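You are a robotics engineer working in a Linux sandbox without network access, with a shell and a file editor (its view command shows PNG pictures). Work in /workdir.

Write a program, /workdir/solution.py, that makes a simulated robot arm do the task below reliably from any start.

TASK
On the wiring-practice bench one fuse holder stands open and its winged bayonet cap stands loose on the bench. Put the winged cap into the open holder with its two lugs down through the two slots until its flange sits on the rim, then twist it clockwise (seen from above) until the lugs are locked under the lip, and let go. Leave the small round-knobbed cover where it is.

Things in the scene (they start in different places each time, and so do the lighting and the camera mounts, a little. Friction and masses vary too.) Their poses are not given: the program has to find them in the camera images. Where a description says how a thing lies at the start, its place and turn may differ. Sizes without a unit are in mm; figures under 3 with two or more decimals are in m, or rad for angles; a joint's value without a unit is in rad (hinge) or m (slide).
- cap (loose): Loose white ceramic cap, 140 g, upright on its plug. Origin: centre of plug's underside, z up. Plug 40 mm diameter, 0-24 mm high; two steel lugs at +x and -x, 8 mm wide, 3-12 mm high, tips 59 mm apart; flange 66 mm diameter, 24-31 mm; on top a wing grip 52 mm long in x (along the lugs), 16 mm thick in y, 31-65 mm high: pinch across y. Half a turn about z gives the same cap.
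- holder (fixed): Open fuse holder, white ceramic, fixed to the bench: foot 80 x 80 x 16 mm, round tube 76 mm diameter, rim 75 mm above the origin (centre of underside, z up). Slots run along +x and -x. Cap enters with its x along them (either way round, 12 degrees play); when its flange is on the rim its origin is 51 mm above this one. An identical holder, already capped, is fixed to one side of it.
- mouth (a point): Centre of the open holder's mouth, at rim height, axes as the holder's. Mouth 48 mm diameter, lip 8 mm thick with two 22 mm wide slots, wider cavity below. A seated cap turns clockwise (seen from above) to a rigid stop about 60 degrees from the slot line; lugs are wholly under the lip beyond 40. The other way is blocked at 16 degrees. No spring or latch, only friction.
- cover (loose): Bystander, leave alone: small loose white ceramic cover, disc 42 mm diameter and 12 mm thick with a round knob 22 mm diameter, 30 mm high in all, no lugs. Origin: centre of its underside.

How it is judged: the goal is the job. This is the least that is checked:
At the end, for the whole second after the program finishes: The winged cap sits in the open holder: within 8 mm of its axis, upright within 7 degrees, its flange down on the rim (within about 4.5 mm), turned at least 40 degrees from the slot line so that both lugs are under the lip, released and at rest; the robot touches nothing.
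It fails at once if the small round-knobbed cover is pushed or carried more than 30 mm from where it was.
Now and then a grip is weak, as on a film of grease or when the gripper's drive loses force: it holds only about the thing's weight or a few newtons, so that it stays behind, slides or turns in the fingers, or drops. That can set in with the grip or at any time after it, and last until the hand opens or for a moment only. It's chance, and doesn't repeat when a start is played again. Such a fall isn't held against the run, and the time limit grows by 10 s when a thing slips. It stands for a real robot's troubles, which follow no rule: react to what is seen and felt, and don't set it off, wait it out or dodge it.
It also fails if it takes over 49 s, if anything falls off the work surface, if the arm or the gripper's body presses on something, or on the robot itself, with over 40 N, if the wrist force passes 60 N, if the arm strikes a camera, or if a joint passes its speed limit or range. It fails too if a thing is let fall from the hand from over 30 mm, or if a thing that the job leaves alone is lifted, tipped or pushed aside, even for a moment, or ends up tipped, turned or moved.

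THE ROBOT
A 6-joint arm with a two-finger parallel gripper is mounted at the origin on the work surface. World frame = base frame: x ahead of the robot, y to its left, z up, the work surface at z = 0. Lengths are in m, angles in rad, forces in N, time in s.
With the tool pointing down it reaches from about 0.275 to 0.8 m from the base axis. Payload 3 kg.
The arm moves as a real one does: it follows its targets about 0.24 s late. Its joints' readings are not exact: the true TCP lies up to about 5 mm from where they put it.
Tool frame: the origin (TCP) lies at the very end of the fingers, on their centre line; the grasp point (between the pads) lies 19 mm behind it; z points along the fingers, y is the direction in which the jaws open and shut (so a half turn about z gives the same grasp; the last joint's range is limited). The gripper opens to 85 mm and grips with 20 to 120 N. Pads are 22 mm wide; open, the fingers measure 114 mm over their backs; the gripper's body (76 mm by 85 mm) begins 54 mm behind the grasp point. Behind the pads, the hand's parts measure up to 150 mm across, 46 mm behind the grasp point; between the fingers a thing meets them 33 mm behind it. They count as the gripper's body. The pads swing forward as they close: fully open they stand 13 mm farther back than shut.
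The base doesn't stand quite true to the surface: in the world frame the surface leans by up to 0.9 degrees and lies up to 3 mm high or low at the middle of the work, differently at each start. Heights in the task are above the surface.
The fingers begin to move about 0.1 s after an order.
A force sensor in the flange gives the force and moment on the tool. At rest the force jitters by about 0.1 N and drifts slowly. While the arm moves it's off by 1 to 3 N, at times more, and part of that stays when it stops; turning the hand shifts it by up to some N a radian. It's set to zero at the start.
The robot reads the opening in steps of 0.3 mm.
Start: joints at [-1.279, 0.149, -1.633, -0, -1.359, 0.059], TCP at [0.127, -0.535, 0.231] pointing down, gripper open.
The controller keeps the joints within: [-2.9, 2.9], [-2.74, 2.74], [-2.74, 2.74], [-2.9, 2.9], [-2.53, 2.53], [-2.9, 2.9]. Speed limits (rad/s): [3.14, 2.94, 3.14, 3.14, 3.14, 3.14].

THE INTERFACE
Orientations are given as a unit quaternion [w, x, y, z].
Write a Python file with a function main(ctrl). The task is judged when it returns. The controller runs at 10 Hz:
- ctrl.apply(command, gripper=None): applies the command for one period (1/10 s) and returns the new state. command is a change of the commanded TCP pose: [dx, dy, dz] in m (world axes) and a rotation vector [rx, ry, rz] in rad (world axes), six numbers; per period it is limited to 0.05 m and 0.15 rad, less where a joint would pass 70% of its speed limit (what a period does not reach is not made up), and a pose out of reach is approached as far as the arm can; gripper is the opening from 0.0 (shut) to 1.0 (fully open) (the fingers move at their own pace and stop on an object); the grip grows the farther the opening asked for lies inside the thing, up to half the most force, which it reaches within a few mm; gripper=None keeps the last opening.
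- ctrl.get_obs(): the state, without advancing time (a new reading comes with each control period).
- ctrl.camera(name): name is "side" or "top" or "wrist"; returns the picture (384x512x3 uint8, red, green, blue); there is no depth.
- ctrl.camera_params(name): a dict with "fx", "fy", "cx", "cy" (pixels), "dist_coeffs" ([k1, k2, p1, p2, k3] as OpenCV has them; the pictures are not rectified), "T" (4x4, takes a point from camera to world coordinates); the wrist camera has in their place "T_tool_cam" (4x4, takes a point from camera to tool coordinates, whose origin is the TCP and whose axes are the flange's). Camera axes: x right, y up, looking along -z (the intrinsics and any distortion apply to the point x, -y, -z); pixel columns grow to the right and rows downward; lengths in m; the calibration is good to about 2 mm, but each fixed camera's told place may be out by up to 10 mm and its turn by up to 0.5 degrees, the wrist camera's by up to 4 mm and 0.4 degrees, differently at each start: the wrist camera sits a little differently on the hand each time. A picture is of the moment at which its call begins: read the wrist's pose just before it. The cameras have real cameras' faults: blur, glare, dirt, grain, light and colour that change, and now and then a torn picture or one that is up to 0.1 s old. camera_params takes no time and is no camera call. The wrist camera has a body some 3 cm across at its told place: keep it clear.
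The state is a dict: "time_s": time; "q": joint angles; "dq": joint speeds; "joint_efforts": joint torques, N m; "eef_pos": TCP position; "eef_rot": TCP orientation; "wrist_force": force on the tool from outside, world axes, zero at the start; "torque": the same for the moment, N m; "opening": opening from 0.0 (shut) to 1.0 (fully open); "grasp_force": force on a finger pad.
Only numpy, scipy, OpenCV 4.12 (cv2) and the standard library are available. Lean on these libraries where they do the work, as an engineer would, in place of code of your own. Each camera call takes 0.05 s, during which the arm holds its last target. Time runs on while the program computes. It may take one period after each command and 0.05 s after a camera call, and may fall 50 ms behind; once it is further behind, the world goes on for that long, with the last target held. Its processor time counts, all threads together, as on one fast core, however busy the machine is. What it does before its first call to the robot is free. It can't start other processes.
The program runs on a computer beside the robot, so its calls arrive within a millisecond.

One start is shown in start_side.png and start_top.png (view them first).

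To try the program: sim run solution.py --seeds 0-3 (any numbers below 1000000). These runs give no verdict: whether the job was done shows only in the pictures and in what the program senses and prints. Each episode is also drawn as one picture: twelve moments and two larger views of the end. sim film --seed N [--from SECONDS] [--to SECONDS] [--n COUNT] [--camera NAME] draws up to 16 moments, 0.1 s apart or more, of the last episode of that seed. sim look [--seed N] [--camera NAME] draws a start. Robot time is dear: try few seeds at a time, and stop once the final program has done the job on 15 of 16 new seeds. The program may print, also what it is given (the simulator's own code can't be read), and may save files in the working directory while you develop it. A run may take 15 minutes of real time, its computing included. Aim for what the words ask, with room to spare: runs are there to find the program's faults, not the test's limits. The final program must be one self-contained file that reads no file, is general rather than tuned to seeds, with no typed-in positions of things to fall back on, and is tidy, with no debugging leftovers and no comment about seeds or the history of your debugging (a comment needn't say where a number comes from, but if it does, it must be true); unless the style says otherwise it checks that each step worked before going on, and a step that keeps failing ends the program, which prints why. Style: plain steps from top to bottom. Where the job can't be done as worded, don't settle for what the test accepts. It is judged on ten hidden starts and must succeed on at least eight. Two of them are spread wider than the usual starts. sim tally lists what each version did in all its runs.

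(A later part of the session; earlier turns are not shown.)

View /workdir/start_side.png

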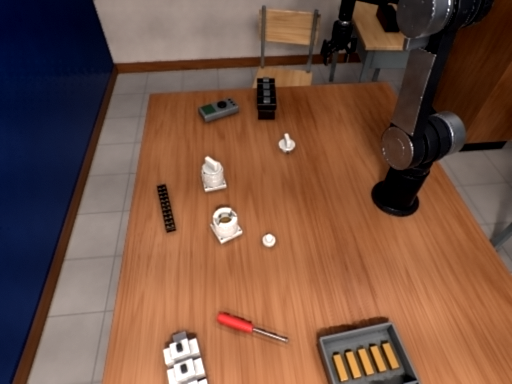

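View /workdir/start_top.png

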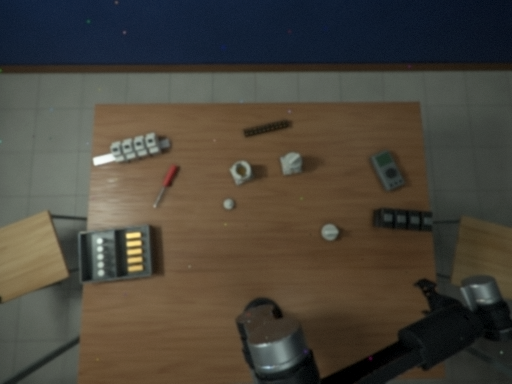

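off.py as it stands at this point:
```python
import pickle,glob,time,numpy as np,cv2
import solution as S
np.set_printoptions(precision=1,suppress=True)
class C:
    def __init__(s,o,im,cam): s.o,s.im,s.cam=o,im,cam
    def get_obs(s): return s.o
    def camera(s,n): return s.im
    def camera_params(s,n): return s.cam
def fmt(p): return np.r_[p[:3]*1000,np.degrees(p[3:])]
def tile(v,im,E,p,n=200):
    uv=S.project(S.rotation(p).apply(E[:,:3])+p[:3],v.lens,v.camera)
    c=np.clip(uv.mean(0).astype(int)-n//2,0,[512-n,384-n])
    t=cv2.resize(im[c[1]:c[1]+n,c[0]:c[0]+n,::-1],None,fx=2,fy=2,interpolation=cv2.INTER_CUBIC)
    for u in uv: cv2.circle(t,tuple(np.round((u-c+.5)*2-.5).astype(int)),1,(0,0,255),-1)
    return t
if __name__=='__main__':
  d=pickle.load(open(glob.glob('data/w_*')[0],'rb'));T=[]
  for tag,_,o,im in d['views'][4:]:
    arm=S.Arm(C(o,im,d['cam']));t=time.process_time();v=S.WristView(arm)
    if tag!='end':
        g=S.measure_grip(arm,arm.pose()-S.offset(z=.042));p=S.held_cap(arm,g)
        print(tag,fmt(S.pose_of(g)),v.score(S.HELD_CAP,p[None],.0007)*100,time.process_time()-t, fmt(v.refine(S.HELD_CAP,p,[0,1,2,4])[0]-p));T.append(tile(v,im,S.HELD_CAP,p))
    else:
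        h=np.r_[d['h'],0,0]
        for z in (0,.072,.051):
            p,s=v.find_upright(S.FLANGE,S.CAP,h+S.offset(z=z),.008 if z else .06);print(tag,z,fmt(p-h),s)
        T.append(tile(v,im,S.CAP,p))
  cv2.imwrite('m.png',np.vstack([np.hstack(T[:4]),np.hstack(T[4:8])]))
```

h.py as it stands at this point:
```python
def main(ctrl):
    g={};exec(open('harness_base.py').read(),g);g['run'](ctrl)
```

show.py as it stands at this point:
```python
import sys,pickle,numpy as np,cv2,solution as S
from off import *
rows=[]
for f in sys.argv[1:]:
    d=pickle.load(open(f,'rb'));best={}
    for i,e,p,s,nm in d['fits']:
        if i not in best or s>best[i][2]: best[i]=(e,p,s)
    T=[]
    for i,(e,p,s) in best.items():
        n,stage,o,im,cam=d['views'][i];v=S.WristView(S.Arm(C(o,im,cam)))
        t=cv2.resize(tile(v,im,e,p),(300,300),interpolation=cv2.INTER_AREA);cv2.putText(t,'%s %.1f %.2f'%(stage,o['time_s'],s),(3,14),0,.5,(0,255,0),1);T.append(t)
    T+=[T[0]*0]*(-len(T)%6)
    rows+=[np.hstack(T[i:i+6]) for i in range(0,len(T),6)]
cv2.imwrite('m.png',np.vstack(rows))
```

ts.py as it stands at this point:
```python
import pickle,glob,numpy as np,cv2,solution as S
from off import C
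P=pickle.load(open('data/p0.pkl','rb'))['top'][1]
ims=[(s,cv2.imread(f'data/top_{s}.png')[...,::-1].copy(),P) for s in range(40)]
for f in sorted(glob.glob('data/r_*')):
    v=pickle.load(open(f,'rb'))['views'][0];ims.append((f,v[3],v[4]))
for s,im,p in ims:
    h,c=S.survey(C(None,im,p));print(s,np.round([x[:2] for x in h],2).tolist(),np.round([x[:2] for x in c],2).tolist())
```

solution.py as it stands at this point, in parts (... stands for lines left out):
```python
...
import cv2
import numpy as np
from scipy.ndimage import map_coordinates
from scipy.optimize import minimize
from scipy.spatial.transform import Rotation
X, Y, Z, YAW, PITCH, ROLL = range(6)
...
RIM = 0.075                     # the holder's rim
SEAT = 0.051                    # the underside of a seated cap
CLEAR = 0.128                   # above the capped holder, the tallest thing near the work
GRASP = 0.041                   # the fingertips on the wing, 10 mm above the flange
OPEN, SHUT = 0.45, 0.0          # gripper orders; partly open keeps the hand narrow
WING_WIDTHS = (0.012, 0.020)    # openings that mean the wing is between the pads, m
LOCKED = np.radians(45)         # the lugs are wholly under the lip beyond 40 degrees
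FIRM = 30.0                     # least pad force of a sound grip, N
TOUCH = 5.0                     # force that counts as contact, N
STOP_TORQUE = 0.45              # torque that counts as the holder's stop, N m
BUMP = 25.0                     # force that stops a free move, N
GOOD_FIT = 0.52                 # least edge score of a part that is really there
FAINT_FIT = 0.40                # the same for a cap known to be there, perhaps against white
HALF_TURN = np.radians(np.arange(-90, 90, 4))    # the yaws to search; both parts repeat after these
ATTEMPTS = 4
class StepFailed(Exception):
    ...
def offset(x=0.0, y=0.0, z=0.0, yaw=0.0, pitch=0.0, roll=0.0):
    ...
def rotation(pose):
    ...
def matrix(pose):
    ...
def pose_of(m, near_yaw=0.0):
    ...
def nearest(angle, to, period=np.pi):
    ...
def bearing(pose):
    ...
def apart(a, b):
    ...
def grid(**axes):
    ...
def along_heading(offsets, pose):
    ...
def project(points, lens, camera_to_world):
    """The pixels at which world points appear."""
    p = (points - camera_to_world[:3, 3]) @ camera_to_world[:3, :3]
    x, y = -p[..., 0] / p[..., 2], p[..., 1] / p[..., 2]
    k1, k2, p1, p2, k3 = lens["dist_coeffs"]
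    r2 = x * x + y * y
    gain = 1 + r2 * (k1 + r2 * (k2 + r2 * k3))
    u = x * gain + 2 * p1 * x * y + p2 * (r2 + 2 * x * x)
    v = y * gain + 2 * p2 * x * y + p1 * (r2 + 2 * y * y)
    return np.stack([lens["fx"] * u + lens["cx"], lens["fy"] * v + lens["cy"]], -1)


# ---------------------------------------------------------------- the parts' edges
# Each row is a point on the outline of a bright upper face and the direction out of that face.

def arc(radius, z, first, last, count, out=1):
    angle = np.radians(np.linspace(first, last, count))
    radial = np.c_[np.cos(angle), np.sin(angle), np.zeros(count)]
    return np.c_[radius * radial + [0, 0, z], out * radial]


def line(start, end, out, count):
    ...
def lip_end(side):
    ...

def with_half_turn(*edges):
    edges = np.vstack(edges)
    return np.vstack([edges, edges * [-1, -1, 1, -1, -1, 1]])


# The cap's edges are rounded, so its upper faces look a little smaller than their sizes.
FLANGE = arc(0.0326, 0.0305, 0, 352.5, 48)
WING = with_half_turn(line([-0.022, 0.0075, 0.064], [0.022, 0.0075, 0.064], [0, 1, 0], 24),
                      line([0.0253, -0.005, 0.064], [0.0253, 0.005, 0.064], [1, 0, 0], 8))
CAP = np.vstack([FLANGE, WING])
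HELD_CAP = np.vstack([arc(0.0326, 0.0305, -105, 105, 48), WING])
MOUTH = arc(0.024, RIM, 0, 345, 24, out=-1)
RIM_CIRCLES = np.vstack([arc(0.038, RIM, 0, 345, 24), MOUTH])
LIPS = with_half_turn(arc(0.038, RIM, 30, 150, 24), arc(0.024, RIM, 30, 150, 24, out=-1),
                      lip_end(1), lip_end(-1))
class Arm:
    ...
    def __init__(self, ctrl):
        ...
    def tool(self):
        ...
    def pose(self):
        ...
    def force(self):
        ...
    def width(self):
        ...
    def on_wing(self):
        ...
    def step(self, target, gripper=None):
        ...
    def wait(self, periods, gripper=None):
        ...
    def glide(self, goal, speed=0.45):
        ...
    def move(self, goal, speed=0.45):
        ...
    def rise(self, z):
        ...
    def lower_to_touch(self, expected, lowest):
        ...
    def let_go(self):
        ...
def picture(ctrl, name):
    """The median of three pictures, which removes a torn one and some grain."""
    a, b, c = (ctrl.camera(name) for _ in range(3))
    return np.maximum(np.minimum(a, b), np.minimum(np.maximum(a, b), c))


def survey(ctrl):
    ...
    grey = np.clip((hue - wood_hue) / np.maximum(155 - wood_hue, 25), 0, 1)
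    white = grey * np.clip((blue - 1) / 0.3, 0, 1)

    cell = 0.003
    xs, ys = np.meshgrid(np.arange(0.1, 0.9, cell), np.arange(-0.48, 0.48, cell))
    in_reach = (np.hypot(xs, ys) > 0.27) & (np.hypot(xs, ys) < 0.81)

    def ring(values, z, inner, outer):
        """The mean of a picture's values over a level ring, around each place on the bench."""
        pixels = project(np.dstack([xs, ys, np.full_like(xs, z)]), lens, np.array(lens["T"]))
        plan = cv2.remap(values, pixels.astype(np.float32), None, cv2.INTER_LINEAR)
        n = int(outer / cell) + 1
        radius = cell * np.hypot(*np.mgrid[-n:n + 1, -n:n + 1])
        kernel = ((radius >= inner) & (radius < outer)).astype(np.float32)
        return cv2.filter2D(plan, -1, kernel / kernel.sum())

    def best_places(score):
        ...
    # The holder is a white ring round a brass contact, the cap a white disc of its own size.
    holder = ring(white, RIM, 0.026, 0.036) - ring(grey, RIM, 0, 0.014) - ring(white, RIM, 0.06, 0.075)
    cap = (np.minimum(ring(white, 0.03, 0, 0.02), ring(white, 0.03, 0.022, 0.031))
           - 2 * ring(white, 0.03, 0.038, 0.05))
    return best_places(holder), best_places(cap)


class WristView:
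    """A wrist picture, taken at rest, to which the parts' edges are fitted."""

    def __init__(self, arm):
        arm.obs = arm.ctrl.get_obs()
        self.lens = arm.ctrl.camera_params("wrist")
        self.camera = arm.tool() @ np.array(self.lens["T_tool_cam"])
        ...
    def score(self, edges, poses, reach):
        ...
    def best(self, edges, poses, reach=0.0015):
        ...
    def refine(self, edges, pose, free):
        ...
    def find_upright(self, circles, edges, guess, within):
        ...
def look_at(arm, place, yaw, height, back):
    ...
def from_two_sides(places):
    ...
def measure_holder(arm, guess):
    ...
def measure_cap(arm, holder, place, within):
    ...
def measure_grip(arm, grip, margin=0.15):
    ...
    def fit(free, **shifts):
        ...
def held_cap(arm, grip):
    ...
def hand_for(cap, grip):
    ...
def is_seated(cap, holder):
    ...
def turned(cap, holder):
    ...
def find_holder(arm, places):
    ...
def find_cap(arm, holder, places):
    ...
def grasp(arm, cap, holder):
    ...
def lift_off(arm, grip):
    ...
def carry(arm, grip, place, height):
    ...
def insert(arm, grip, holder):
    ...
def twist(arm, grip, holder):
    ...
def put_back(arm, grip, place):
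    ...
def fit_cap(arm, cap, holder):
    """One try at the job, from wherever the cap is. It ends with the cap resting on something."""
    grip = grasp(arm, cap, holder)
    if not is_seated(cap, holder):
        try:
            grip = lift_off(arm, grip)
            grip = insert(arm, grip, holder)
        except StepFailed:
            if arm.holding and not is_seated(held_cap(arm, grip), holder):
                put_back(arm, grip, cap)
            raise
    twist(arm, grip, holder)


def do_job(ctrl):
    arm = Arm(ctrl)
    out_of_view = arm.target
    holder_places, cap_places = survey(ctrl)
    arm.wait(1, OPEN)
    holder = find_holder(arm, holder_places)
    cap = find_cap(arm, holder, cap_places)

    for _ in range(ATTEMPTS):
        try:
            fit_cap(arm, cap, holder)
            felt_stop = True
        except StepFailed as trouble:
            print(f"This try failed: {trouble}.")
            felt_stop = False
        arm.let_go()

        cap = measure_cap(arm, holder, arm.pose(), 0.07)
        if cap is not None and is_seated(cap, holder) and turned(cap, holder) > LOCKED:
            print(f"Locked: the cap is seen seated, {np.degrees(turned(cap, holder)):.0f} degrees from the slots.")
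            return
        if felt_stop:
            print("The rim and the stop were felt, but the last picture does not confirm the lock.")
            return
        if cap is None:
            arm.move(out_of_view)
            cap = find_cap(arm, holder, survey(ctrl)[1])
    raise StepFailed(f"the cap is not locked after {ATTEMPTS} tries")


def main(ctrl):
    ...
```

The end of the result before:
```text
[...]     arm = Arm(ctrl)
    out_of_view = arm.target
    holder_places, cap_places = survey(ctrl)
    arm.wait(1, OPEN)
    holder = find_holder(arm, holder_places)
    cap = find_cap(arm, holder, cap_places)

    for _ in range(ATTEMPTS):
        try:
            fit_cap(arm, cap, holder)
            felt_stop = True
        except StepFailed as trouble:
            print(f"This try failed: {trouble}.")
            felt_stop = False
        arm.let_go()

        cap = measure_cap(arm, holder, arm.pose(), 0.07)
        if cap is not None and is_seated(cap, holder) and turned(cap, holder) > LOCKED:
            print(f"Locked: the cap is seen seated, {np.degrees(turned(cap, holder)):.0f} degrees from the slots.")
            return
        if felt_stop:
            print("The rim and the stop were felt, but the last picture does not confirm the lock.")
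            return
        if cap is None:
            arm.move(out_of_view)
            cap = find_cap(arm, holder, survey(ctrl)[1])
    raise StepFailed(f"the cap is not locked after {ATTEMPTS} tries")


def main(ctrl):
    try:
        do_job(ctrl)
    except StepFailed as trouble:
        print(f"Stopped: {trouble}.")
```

```bash
cd /workdir; cp solution.py old.py; python3 - <<'E'
s=open('solution.py').read()
def rep(a,b):
    global s
    assert s.count(a)==1,a
    s=s.replace(a,b)
a=s.index("    p = (points - camera_to_world");b=s.index("\n\n# ---------------------------------------------------------------- the parts")
s=s[:a]+'''    in_camera = (points - camera_to_world[:3, 3]) @ camera_to_world[:3, :3] * [1, -1, -1]
    intrinsics = np.array([[lens["fx"], 0, lens["cx"]], [0, lens["fy"], lens["cy"]], [0, 0, 1]])
    pixels, _ = cv2.projectPoints(in_camera.reshape(-1, 3), np.zeros(3), np.zeros(3),
                                  intrinsics, np.array(lens["dist_coeffs"], float))
    return pixels.reshape(*points.shape[:-1], 2)
'''+s[b:]
rep('''    a, b, c = (ctrl.camera(name) for _ in range(3))
    return np.maximum(np.minimum(a, b), np.minimum(np.maximum(a, b), c))
''','''    return np.median([ctrl.camera(name) for _ in range(3)], axis=0).astype(np.uint8)
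''')
a=s.index("    def ring(values");b=s.index("class WristView")
s=s[:a]+'''    def plan(values, z):
        """A picture's values laid out on the level plane at a height."""
        pixels = project(np.dstack([xs, ys, np.full_like(xs, z)]), lens, np.array(lens["T"]))
        return cv2.remap(values, pixels.astype(np.float32), None, cv2.INTER_LINEAR)

    def ring(values, inner, outer):
        """A plan's mean over a ring around each place."""
        n = int(outer / cell) + 1
        radius = cell * np.hypot(*np.mgrid[-n:n + 1, -n:n + 1])
        kernel = ((radius >= inner) & (radius < outer)).astype(np.float32)
        return cv2.filter2D(values, -1, kernel / kernel.sum())

    def best_places(score):
        score, places = np.where(in_reach, score, -np.inf), []
        least = 0.4 * score.max()
        while len(places) < 3 and score.max() > least:
            i = np.unravel_index(score.argmax(), score.shape)
            places.append(offset(xs[i], ys[i]))
            score[np.hypot(xs - xs[i], ys - ys[i]) < 0.05] = -np.inf
        return places

    # The holder is a white ring round a brass contact, the cap a white disc of its own size.
    rim, flange = plan(white, RIM), plan(white, 0.031)
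    holder = ring(rim, 0.026, 0.036) - ring(plan(grey, RIM), 0, 0.014) - ring(rim, 0.06, 0.075)
    cap = np.minimum(ring(flange, 0, 0.02), ring(flange, 0.022, 0.031)) - 2 * ring(flange, 0.038, 0.05)
    return best_places(holder), best_places(cap)


'''+s[b:]
rep('"""One try at the job, from wherever the cap is. It ends with the cap resting on something."""','"""One try at the job, from wherever the cap is. If it fails in mid-air, the cap is set down."""')
rep("FLANGE = arc(0.0326, 0.0305, 0, 352.5, 48)","FLANGE = arc(0.0326, 0.0305, 0, 352.5, 48)")
rep("""            print(f"Locked: the cap is seen seated, {np.degrees(turned(cap, holder)):.0f} degrees from the slots.")""",
"""            print(f"Locked: seen seated, {np.degrees(turned(cap, holder)):.0f} degrees from the slots.")""")
open('solution.py','w').write(s)
E
python3 - <<'E'
import pickle,time,numpy as np,solution,old
from off import C,fmt
d=pickle.load(open('data/r_2162280.pkl','rb'))
for S in(old,solution):
    def T(n,f):
        t=time.process_time();r=f();print(S.__name__,n,round(time.process_time()-t,2),r)
    n,st,o,im,cam=d['views'][0];T('survey',lambda:[fmt(x[0]) for x in S.survey(C(o,im,cam))])
    n,st,o,im,cam=d['views'][3];a=S.Arm(C(o,im,cam))
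    for w in(.03,.07): T('cap',lambda:fmt(S.WristView(a).find_upright(S.FLANGE,S.CAP,S.offset(.52,.16),w)[0]))
    n,st,o,im,cam=d['views'][5];a=S.Arm(C(o,im,cam));T('grip',lambda:fmt(S.pose_of(S.measure_grip(a,S.matrix(S.offset(z=-.042))))))
E
for s in $(seq 40 99); do f=$(sim look --seed $s --camera top | awk '{print $2}'); cp $f data/top_$s.png; done
python3 - <<'E'
import pickle,numpy as np,cv2,solution as S
from off import C
P=pickle.load(open('data/p0.pkl','rb'))['top'][1];T=[]
for s in range(40,100):
    im=cv2.imread(f'data/top_{s}.png');h,c=S.survey(C(None,im[...,::-1].copy(),P))
    for p,col,z in((h[0],(255,0,0),.075),(c[0],(0,255,0),.03)):
        cv2.circle(im,tuple(S.project(p[None,:3]+[0,0,z],P,P['T'])[0].astype(int).tolist()),15,col,1)
    T.append(im[115:265,135:385])
cv2.imwrite('m.png',np.vstack([np.hstack(T[i:i+6]) for i in range(0,60,6)]))
E
```

View /workdir/m.png

```text
old survey 0.14 [array([529., -96.,   0.,   0.,   0.,   0.]), array([514., 171.,   0.,   0.,   0.,   0.])]
old cap 0.07 [515.6 163.9   1.8  47.7   0.    0. ]
old cap 0.2 [515.6 163.9   1.8  47.7   0.    0. ]
old grip 0.2 [ -0.    0.3 -42.2   0.    0.   -0. ]
solution survey 0.21 [array([529., -96.,   0.,   0.,   0.,   0.]), array([514., 171.,   0.,   0.,   0.,   0.])]
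solution cap 0.17 [515.6 163.9   1.8  47.7   0.    0. ]
solution cap 0.4 [515.6 163.9   1.8  47.7   0.    0. ]
solution grip 0.36 [ -0.    0.3 -42.2   0.    0.   -0. ]
```

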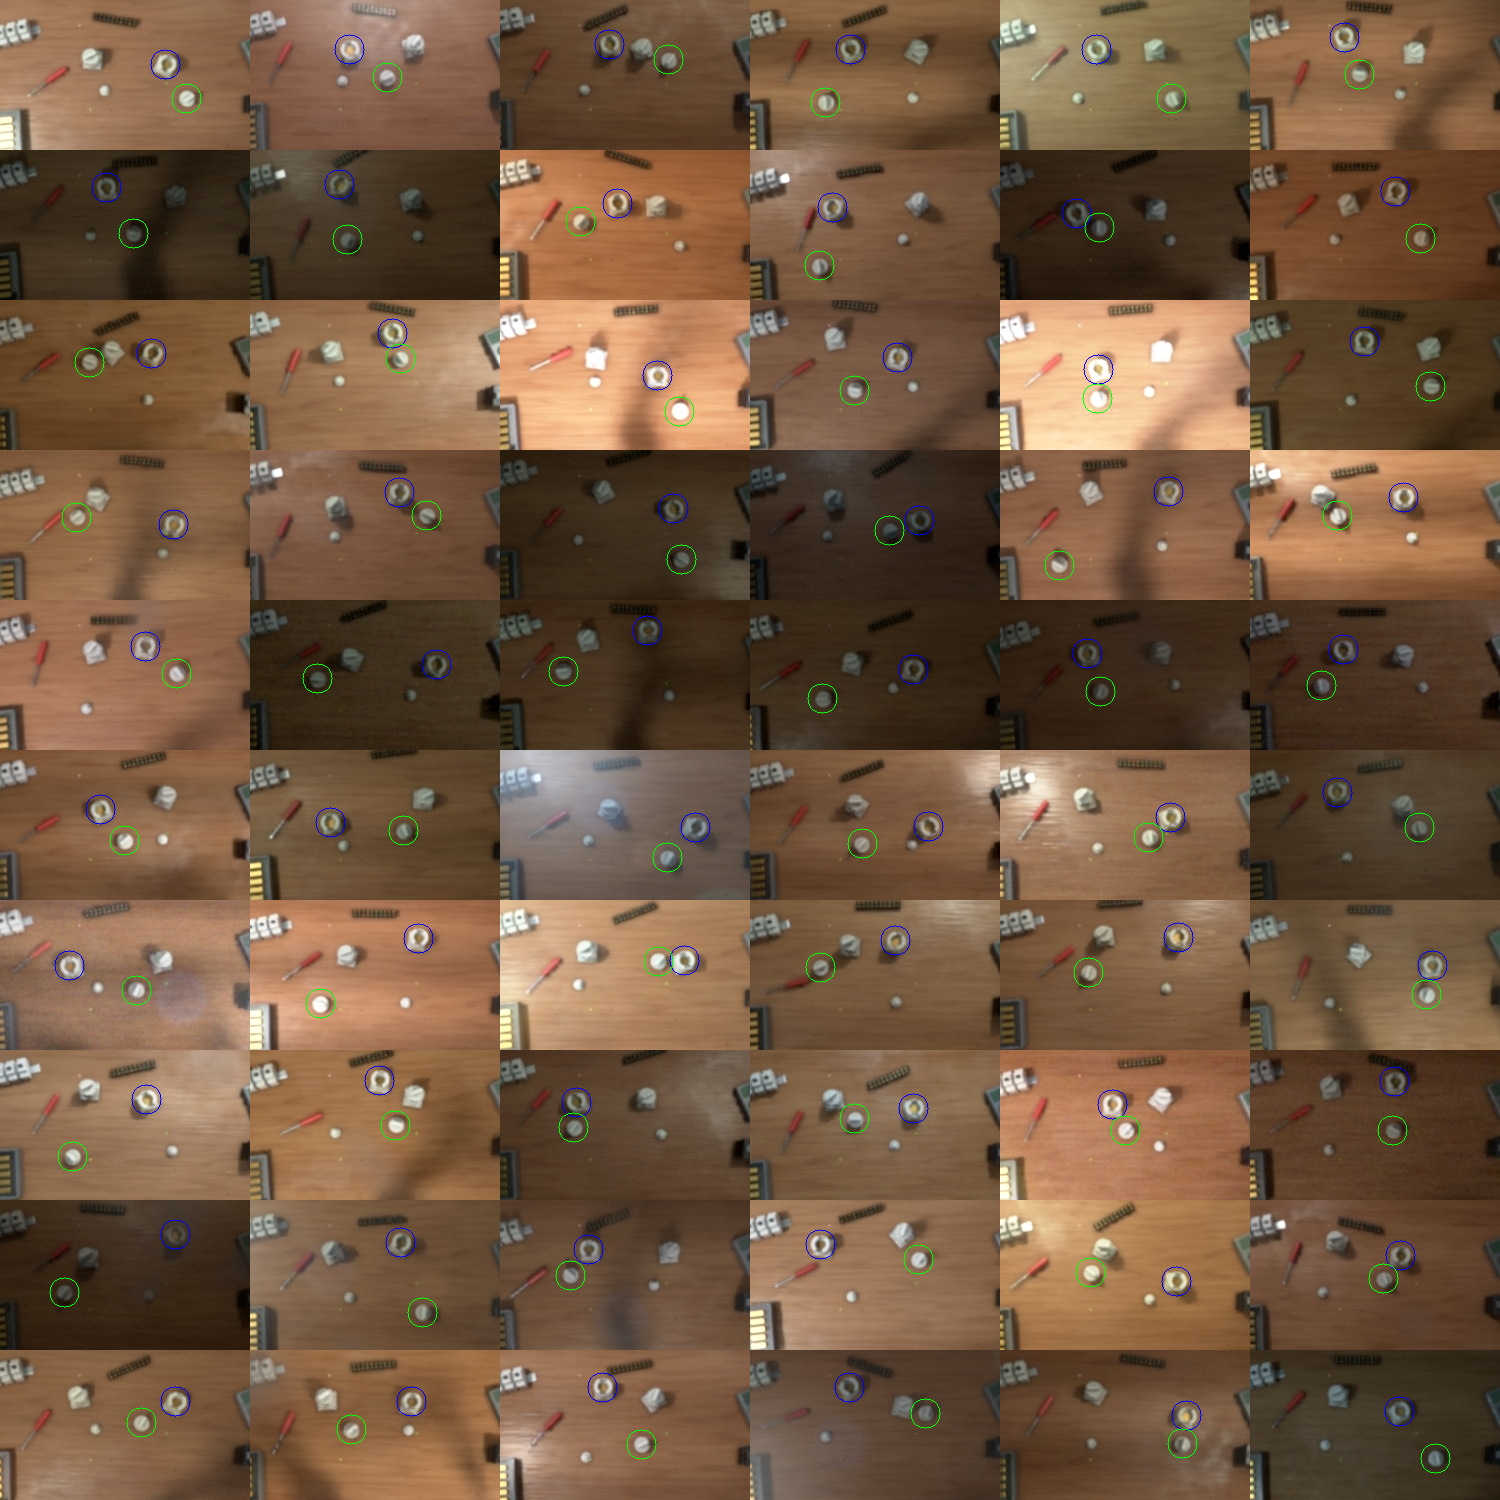

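```bash
cd /workdir; for s in 42 52 97; do sim run solution.py --seeds $s; done
```

```text
seed 42: ran (26.23 s, 1.73 s of it while the program computed)
  peaks (forces smoothed over 0.04 s; joint_speed as a share of its limit): {'wrist_N': 10.34, 'joint_speed': 0.32}
  printed:
    Locked: seen seated, 59 degrees from the slots.
seed 42 drawn, picture: /workdir/pics/film_29_42.png
1 run
seed 52: ran (27.39 s, 1.09 s of it while the program computed)
  peaks (forces smoothed over 0.04 s; joint_speed as a share of its limit): {'wrist_N': 17.26, 'joint_speed': 0.55}
  printed:
    Locked: seen seated, 59 degrees from the slots.
seed 52 drawn, picture: /workdir/pics/film_30_52.png
1 run
seed 97: ran (26.68 s, 1.28 s of it while the program computed)
  peaks (forces smoothed over 0.04 s; joint_speed as a share of its limit): {'wrist_N': 12.22, 'joint_speed': 0.31}
  printed:
    Locked: seen seated, 59 degrees from the slots.
seed 97 drawn, picture: /workdir/pics/film_31_97.png
1 run
```

View /workdir/pics/film_31_97.png

```bash
cd /workdir; sim run solution.py --seeds 1000-1007
```

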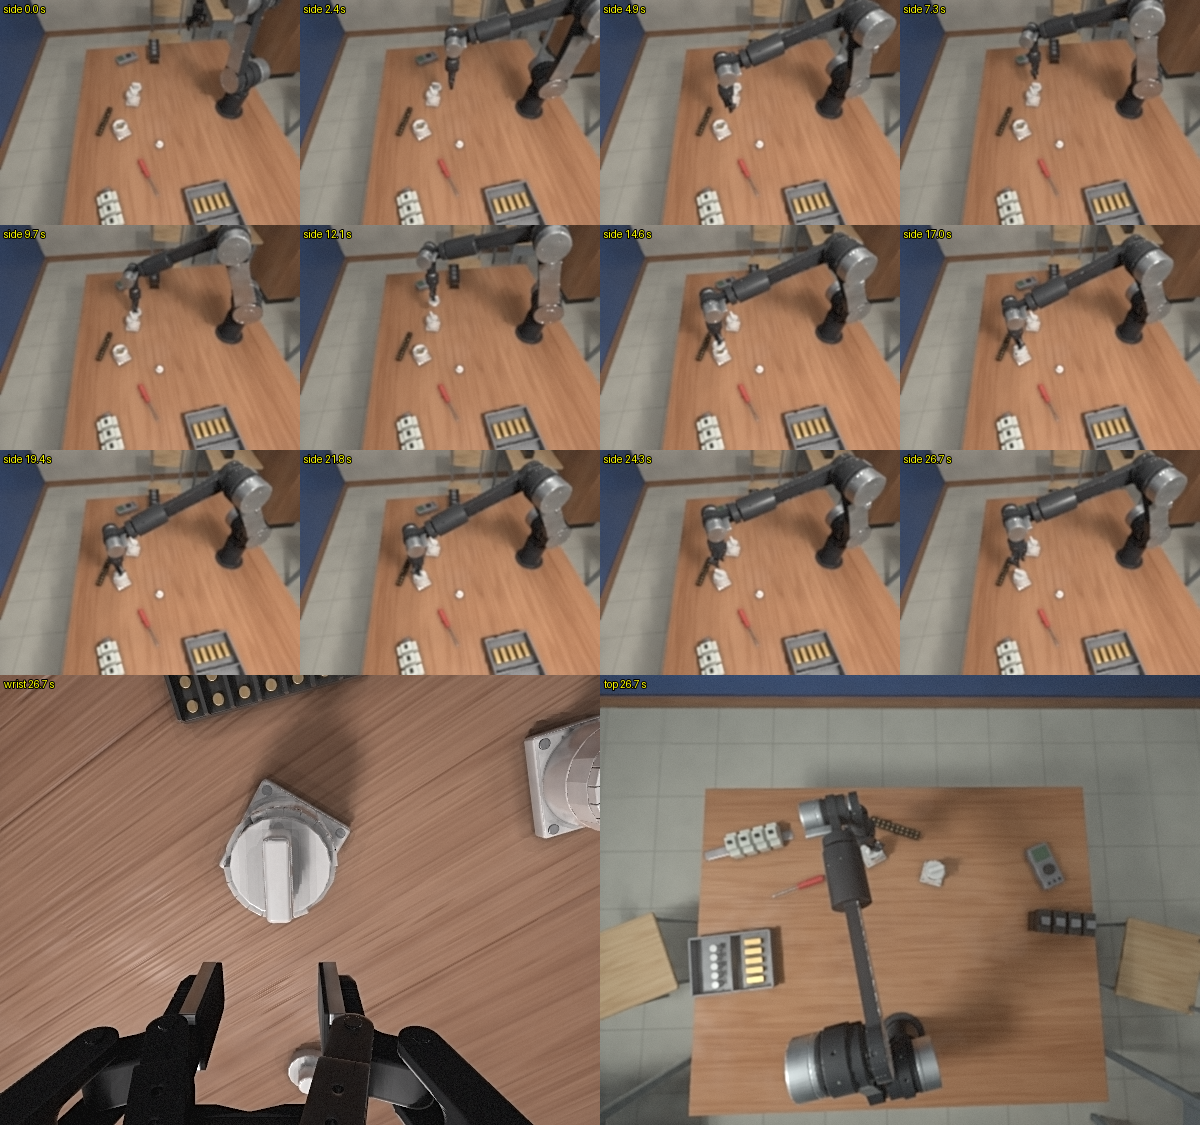

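```text
seed 1000: ran (25.78 s, 1.38 s of it while the program computed)
  peaks (forces smoothed over 0.04 s; joint_speed as a share of its limit): {'wrist_N': 10.98, 'joint_speed': 0.29}
  printed:
    Locked: seen seated, 59 degrees from the slots.
seed 1001: ran (26.23 s, 1.53 s of it while the program computed)
  peaks (forces smoothed over 0.04 s; joint_speed as a share of its limit): {'wrist_N': 17.94, 'joint_speed': 0.42}
  printed:
    Locked: seen seated, 58 degrees from the slots.
seed 1002: ran (27.61 s, 1.41 s of it while the program computed)
  peaks (forces smoothed over 0.04 s; joint_speed as a share of its limit): {'wrist_N': 9.83, 'joint_speed': 0.4}
  printed:
    Locked: seen seated, 62 degrees from the slots.
seed 1003: ran (26.84 s, 1.44 s of it while the program computed)
  peaks (forces smoothed over 0.04 s; joint_speed as a share of its limit): {'wrist_N': 16.84, 'joint_speed': 0.38}
  printed:
    Locked: seen seated, 59 degrees from the slots.
seed 1004: ran (28.37 s, 1.38 s of it while the program computed)
  peaks (forces smoothed over 0.04 s; joint_speed as a share of its limit): {'wrist_N': 21.72, 'joint_speed': 0.57}
  printed:
    Locked: seen seated, 56 degrees from the slots.
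seed 1005: ran (24.82 s, 1.62 s of it while the program computed)
  peaks (forces smoothed over 0.04 s; joint_speed as a share of its limit): {'wrist_N': 24.19, 'joint_speed': 0.32}
  printed:
    Locked: seen seated, 56 degrees from the slots.
seed 1006: ran (38.82 s, 2.12 s of it while the program computed)
  peaks (forces smoothed over 0.04 s; joint_speed as a share of its limit): {'wrist_N': 22.05, 'joint_speed': 0.38}
  printed:
    This try failed: two looks at the cap disagree.
    This try failed: the grip is weak.
    Locked: seen seated, 57 degrees from the slots.
seed 1007: ran (27.1 s, 1.3 s of it while the program computed)
  peaks (forces smoothed over 0.04 s; joint_speed as a share of its limit): {'wrist_N': 21.38, 'joint_speed': 0.3}
  printed:
    Locked: seen seated, 58 degrees from the slots.
seed 1000 drawn, picture: /workdir/pics/film_39_1000.png
seed 1001 drawn, picture: /workdir/pics/film_39_1001.png
seed 1002 drawn, picture: /workdir/pics/film_39_1002.png
seed 1003 drawn, picture: /workdir/pics/film_39_1003.png
seed 1004 drawn, picture: /workdir/pics/film_39_1004.png
seed 1005 drawn, picture: /workdir/pics/film_39_1005.png
seed 1006 drawn, picture: /workdir/pics/film_39_1006.png
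seed 1007 drawn, picture: /workdir/pics/film_39_1007.png
8 run
```

```bash
cd /workdir; sim run h.py --seeds 1006 | grep -v "HELD"; python3 show.py $(ls -tr data/r_*|tail -1)
```

View /workdir/m.png

```text
seed 1006: ran (27.55 s, 1.55 s of it while the program computed)
  peaks (forces smoothed over 0.04 s; joint_speed as a share of its limit): {'wrist_N': 33.79, 'joint_speed': 0.37}
  printed:
        3.0 ['LIPS'] [ 574.8 -166.6   -3.2  -15.7    0.     0. ] 0.89
        3.9 ['LIPS'] [ 574.6 -165.9   -3.2  -15.6    0.     0. ] 0.89
      find_holder 0.3-3.9 
        6.1 ['CAP'] [517.9 220.3  -2.8 -30.3   0.    0. ] 0.74
      measure_cap 3.9-6.1 
      find_cap 3.9-6.1 
        7.9 ['CAP'] [520.1 219.6  -2.  -35.8   0.    0. ] 0.63
      grasp 6.1-9.6 
      measure_grip 10.6-11.0 [ -0.5   1.7 -41.9  -0.    0.1  -0. ]
      lift_off 9.6-11.0 
      carry 11.0-14.5 
      measure_grip 14.5-14.9 [ -0.5   1.7 -41.5  -0.    0.1  -0. ]
      lower_to_touch 15.8-20.1 True z-expected -1.9
      insert 11.0-20.1 
      twist 20.1-23.8 
        25.9 ['MOUTH'] [ 574.7 -165.5   -3.2  -15.6    0.     0. ] 0.37
        26.1 ['CAP'] [ 573.  -168.7   47.8  -72.4    0.     0. ] 0.8
        26.2 ['CAP'] [ 574.4 -171.2   68.8  -79.6    0.     0. ] 0.45
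      measure_cap 24.2-26.2 
    Locked: seen seated, 57 degrees from the slots.
    data/r_2170349.pkl
seed 1006 drawn, picture: /workdir/pics/film_40_1006.png
1 run
```

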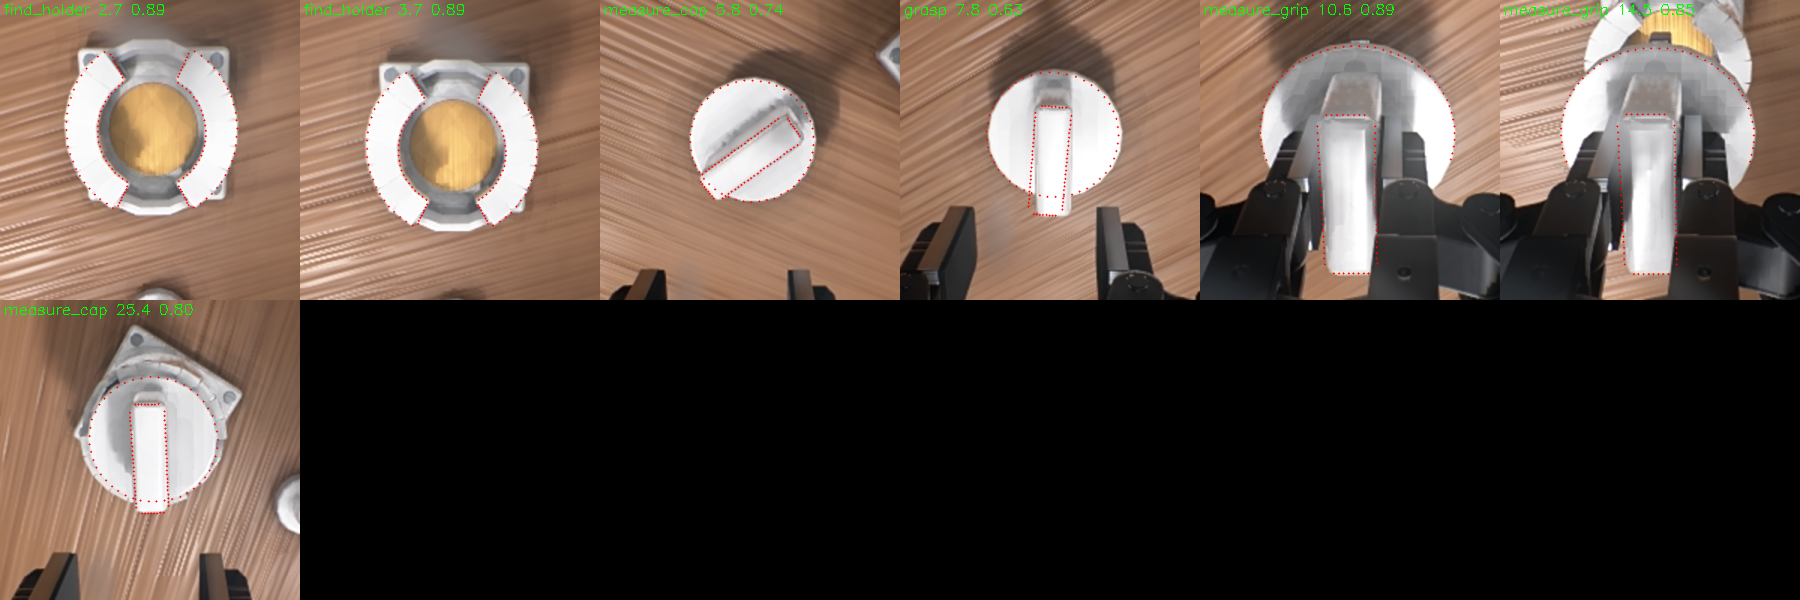

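```bash
cd /workdir; python3 - <<'E'
import pickle,numpy as np,solution as S,glob
from off import *
d=pickle.load(open('data/r_2170349.pkl','rb'))
L=d['log'];F=np.array([o['wrist_force'] for *_,o in L]);i=np.linalg.norm(F,axis=1).argmax()
for s,c,g,o in L[i-4:i+5]: print(s,round(o['time_s'],1),o['eef_pos']*1e3,o['wrist_force'],o['torque'][2].round(2),round(o['opening']*85,1))
n,st,o,im,cam=d['views'][4];v=S.WristView(S.Arm(C(o,im,cam)));p=[f for f in d['fits'] if f[0]==4][0][2]
for dy in range(-20,21,4):
    q=p+S.offset(yaw=np.radians(dy));r=v.refine(S.CAP,q,[0,1,2,3]);print(dy,round(v.score(S.CAP,q[None],.0015)[0],2),fmt(r[0]),round(r[1],2))
for f in sorted(glob.glob('data/r_*'))[-14:]:
    L=pickle.load(open(f,'rb'))['log'];print(f,{s:round(max(abs(o['wrist_force'][2]) for t,_,_,o in L if t==s)) for s in('grasp','lower_to_touch','twist') if any(l[0]==s for l in L)})
E
```

```text
twist 23.2 [ 574.1 -168.1   87.5] [-11.3  -4.3  19.5] 0.41 15.0
twist 23.3 [ 573.7 -168.    87.5] [-13.2  -5.2  21.5] 0.48 15.0
twist 23.4 [ 573.4 -168.1   87.6] [-15.1  -6.7  24.1] 0.54 15.0
twist 23.5 [ 573.1 -167.9   87.6] [-16.4  -6.8  26.1] 0.6 15.0
twist 23.6 [ 572.8 -168.    87.6] [-17.1  -4.1  26.3] 0.61 15.0
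twist 23.7 [ 572.6 -168.1   87.5] [-13.8  -3.1  27.7] 0.49 15.0
twist 23.8 [ 572.6 -168.1   87.5] [-8.1 -4.8 22. ] 0.18 15.0
 23.9 [ 572.6 -168.1   87.5] [-6.4 -5.  20.3] 0.1 15.0
 24.0 [ 571.6 -167.6   86.4] [ 0.3 -0.2  1.1] -0.0 28.2
-20 0.41 [519.8 218.8  -1.7 -48.2   0.    0. ] 0.5
-16 0.46 [519.5 220.   -3.6 -35.8   0.    0. ] 0.62
-12 0.51 [519.9 218.6  -1.  -41.2   0.    0. ] 0.55
-8 0.53 [520.1 219.6  -2.1 -35.7   0.    0. ] 0.63
-4 0.58 [520.  219.6  -2.1 -35.8   0.    0. ] 0.63
0 0.61 [520.  219.6  -2.1 -35.8   0.    0. ] 0.63
4 0.6 [520.9 219.4   0.6 -30.5   0.    0. ] 0.61
8 0.59 [520.3 219.8  -0.4 -28.9   0.    0. ] 0.6
12 0.52 [520.3 219.8   0.  -28.5   0.    0. ] 0.6
16 0.46 [520.3 219.8   0.  -28.6   0.    0. ] 0.6
20 0.43 [517.1 219.6  -9.3 -30.1   0.    0. ] 0.61
data/r_2157254.pkl {'grasp': 15, 'lower_to_touch': 8, 'twist': 9}
data/r_2157372.pkl {'grasp': 17, 'lower_to_touch': 10, 'twist': 15}
data/r_2157520.pkl {'grasp': 17, 'lower_to_touch': 14, 'twist': 16}
data/r_2157546.pkl {'grasp': 16, 'lower_to_touch': 6, 'twist': 15}
data/r_2157649.pkl {'grasp': 16, 'lower_to_touch': 7, 'twist': 16}
data/r_2157662.pkl {'grasp': 14, 'lower_to_touch': 10, 'twist': 12}
data/r_2160479.pkl {'grasp': 15, 'twist': 25}
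data/r_2160899.pkl {'grasp': 17, 'lower_to_touch': 7, 'twist': 7}
data/r_2162280.pkl {'grasp': 13, 'lower_to_touch': 7, 'twist': 12}
data/r_2162907.pkl {'grasp': 12, 'lower_to_touch': 9}
data/r_2163032.pkl {}
data/r_2165166.pkl {'grasp': 15, 'lower_to_touch': 7, 'twist': 8}
data/r_2165462.pkl {'grasp': 14, 'lower_to_touch': 15, 'twist': 15}
data/r_2170349.pkl {'grasp': 15, 'lower_to_touch': 10, 'twist': 28}
```

```bash
cd /workdir; sim run solution.py --seeds 1008-1015 | grep -v drawn; python3 - <<'E'
import cv2,numpy as np,glob
T=[]
for s in range(1000,1016):
    f=sorted(glob.glob(f'pics/film_*_{s}.png'),key=lambda x:int(x.split('_')[1]))[0];im=cv2.imread(f)
    a=cv2.resize(im[725:975,150:420],(225,208));b=im[40:180,90:215];c=im[490:630,990:1115]
    t=np.zeros((348,250,3),np.uint8);t[:208,:225]=a;t[208:]=np.hstack([b,c]);cv2.putText(t,str(s),(3,15),0,.6,(0,255,0),2);T.append(t)
cv2.imwrite('m.png',np.vstack([np.hstack(T[i:i+8]) for i in(0,8)]))
E
```

View /workdir/m.png

```text
seed 1008: ran (35.6 s, 1.9 s of it while the program computed)
  peaks (forces smoothed over 0.04 s; joint_speed as a share of its limit): {'wrist_N': 23.64, 'joint_speed': 0.53}
  printed:
    This try failed: the grip is weak.
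    Locked: seen seated, 55 degrees from the slots.
seed 1009: ran (30.5 s, 1.6 s of it while the program computed)
  peaks (forces smoothed over 0.04 s; joint_speed as a share of its limit): {'wrist_N': 18.32, 'joint_speed': 0.36}
  printed:
    Locked: seen seated, 58 degrees from the slots.
seed 1010: ran (27.67 s, 1.27 s of it while the program computed)
  peaks (forces smoothed over 0.04 s; joint_speed as a share of its limit): {'wrist_N': 8.88, 'joint_speed': 0.43}
  printed:
    Locked: seen seated, 58 degrees from the slots.
seed 1011: ran (23.43 s, 1.43 s of it while the program computed)
  peaks (forces smoothed over 0.04 s; joint_speed as a share of its limit): {'wrist_N': 13.79, 'joint_speed': 0.29}
  printed:
    Locked: seen seated, 59 degrees from the slots.
seed 1012: ran (27.19 s, 1.39 s of it while the program computed)
  peaks (forces smoothed over 0.04 s; joint_speed as a share of its limit): {'wrist_N': 16.81, 'joint_speed': 0.34}
  printed:
    Locked: seen seated, 59 degrees from the slots.
seed 1013: ran (27.82 s, 1.82 s of it while the program computed)
  peaks (forces smoothed over 0.04 s; joint_speed as a share of its limit): {'wrist_N': 14.95, 'joint_speed': 0.48}
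  printed:
    Locked: seen seated, 63 degrees from the slots.
seed 1014: ran (27.17 s, 1.57 s of it while the program computed)
  peaks (forces smoothed over 0.04 s; joint_speed as a share of its limit): {'wrist_N': 10.8, 'joint_speed': 0.42}
  printed:
    Locked: seen seated, 59 degrees from the slots.
seed 1015: ran (26.28 s, 1.68 s of it while the program computed)
  peaks (forces smoothed over 0.04 s; joint_speed as a share of its limit): {'wrist_N': 16.68, 'joint_speed': 0.39}
  printed:
    Locked: seen seated, 59 degrees from the slots.
8 run
```

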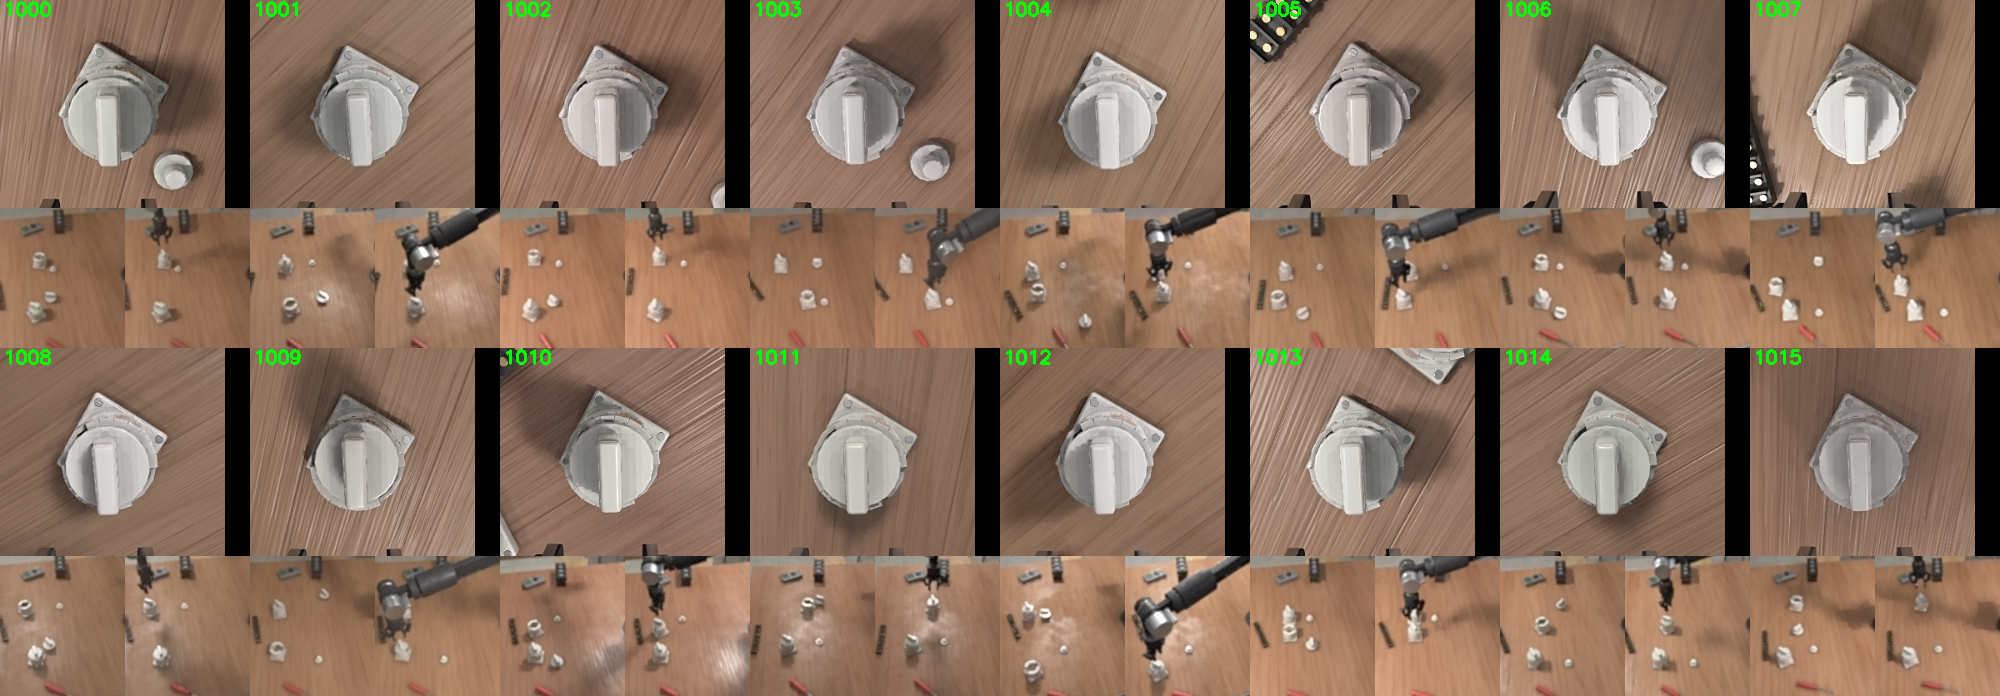

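```bash
cd /workdir; sim tally | tail -40; mkdir -p dev; mv probe*.py top.py fit.py rect.py off.py ev.py e?.py ts.py show.py h.py hd.py hb.py harness_base.py old.py plan.json o.txt m.png data dev/; rm -rf __pycache__; ls; grep -n "open(\|seed\|pickle" solution.py; wc -l solution.py
```

```text
version 1, probe0.py: 1 runs, on seeds 0; peak wrist force 0 N, highest fall 0 mm, largest shift of a thing to be left alone 0 mm
version 2, probe1.py: 4 runs, on seeds 2,8,11,21; peak wrist force 2 N, highest fall 0 mm, largest shift of a thing to be left alone 0 mm
version 3, probe2.py: 1 runs, on seeds 3; peak wrist force 36 N, highest fall 0 mm, largest shift of a thing to be left alone 0 mm
version 4, h.py: 13 runs, on seeds 0,9,21,32,100-107,1006; peak wrist force 34 N, highest fall 0 mm, largest shift of a thing to be left alone 0 mm
version 5, hd.py: 8 runs, on seeds 0-2,10,15,18,22; peak wrist force 61 N, highest fall 108 mm, largest shift of a thing to be left alone 2 mm
version 6, hb.py: 2 runs, on seeds 12,14; peak wrist force 16 N, highest fall 0 mm, largest shift of a thing to be left alone 0 mm
version 7, solution.py as it stands: 19 runs, on seeds 42,52,97,1000-1015; peak wrist force 24 N, highest fall 0 mm, largest shift of a thing to be left alone 0 mm
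dev
pics
solution.py
start_side.png
start_top.png
565 solution.py
mv: cannot stat 'ev.py': No such file or directory
```

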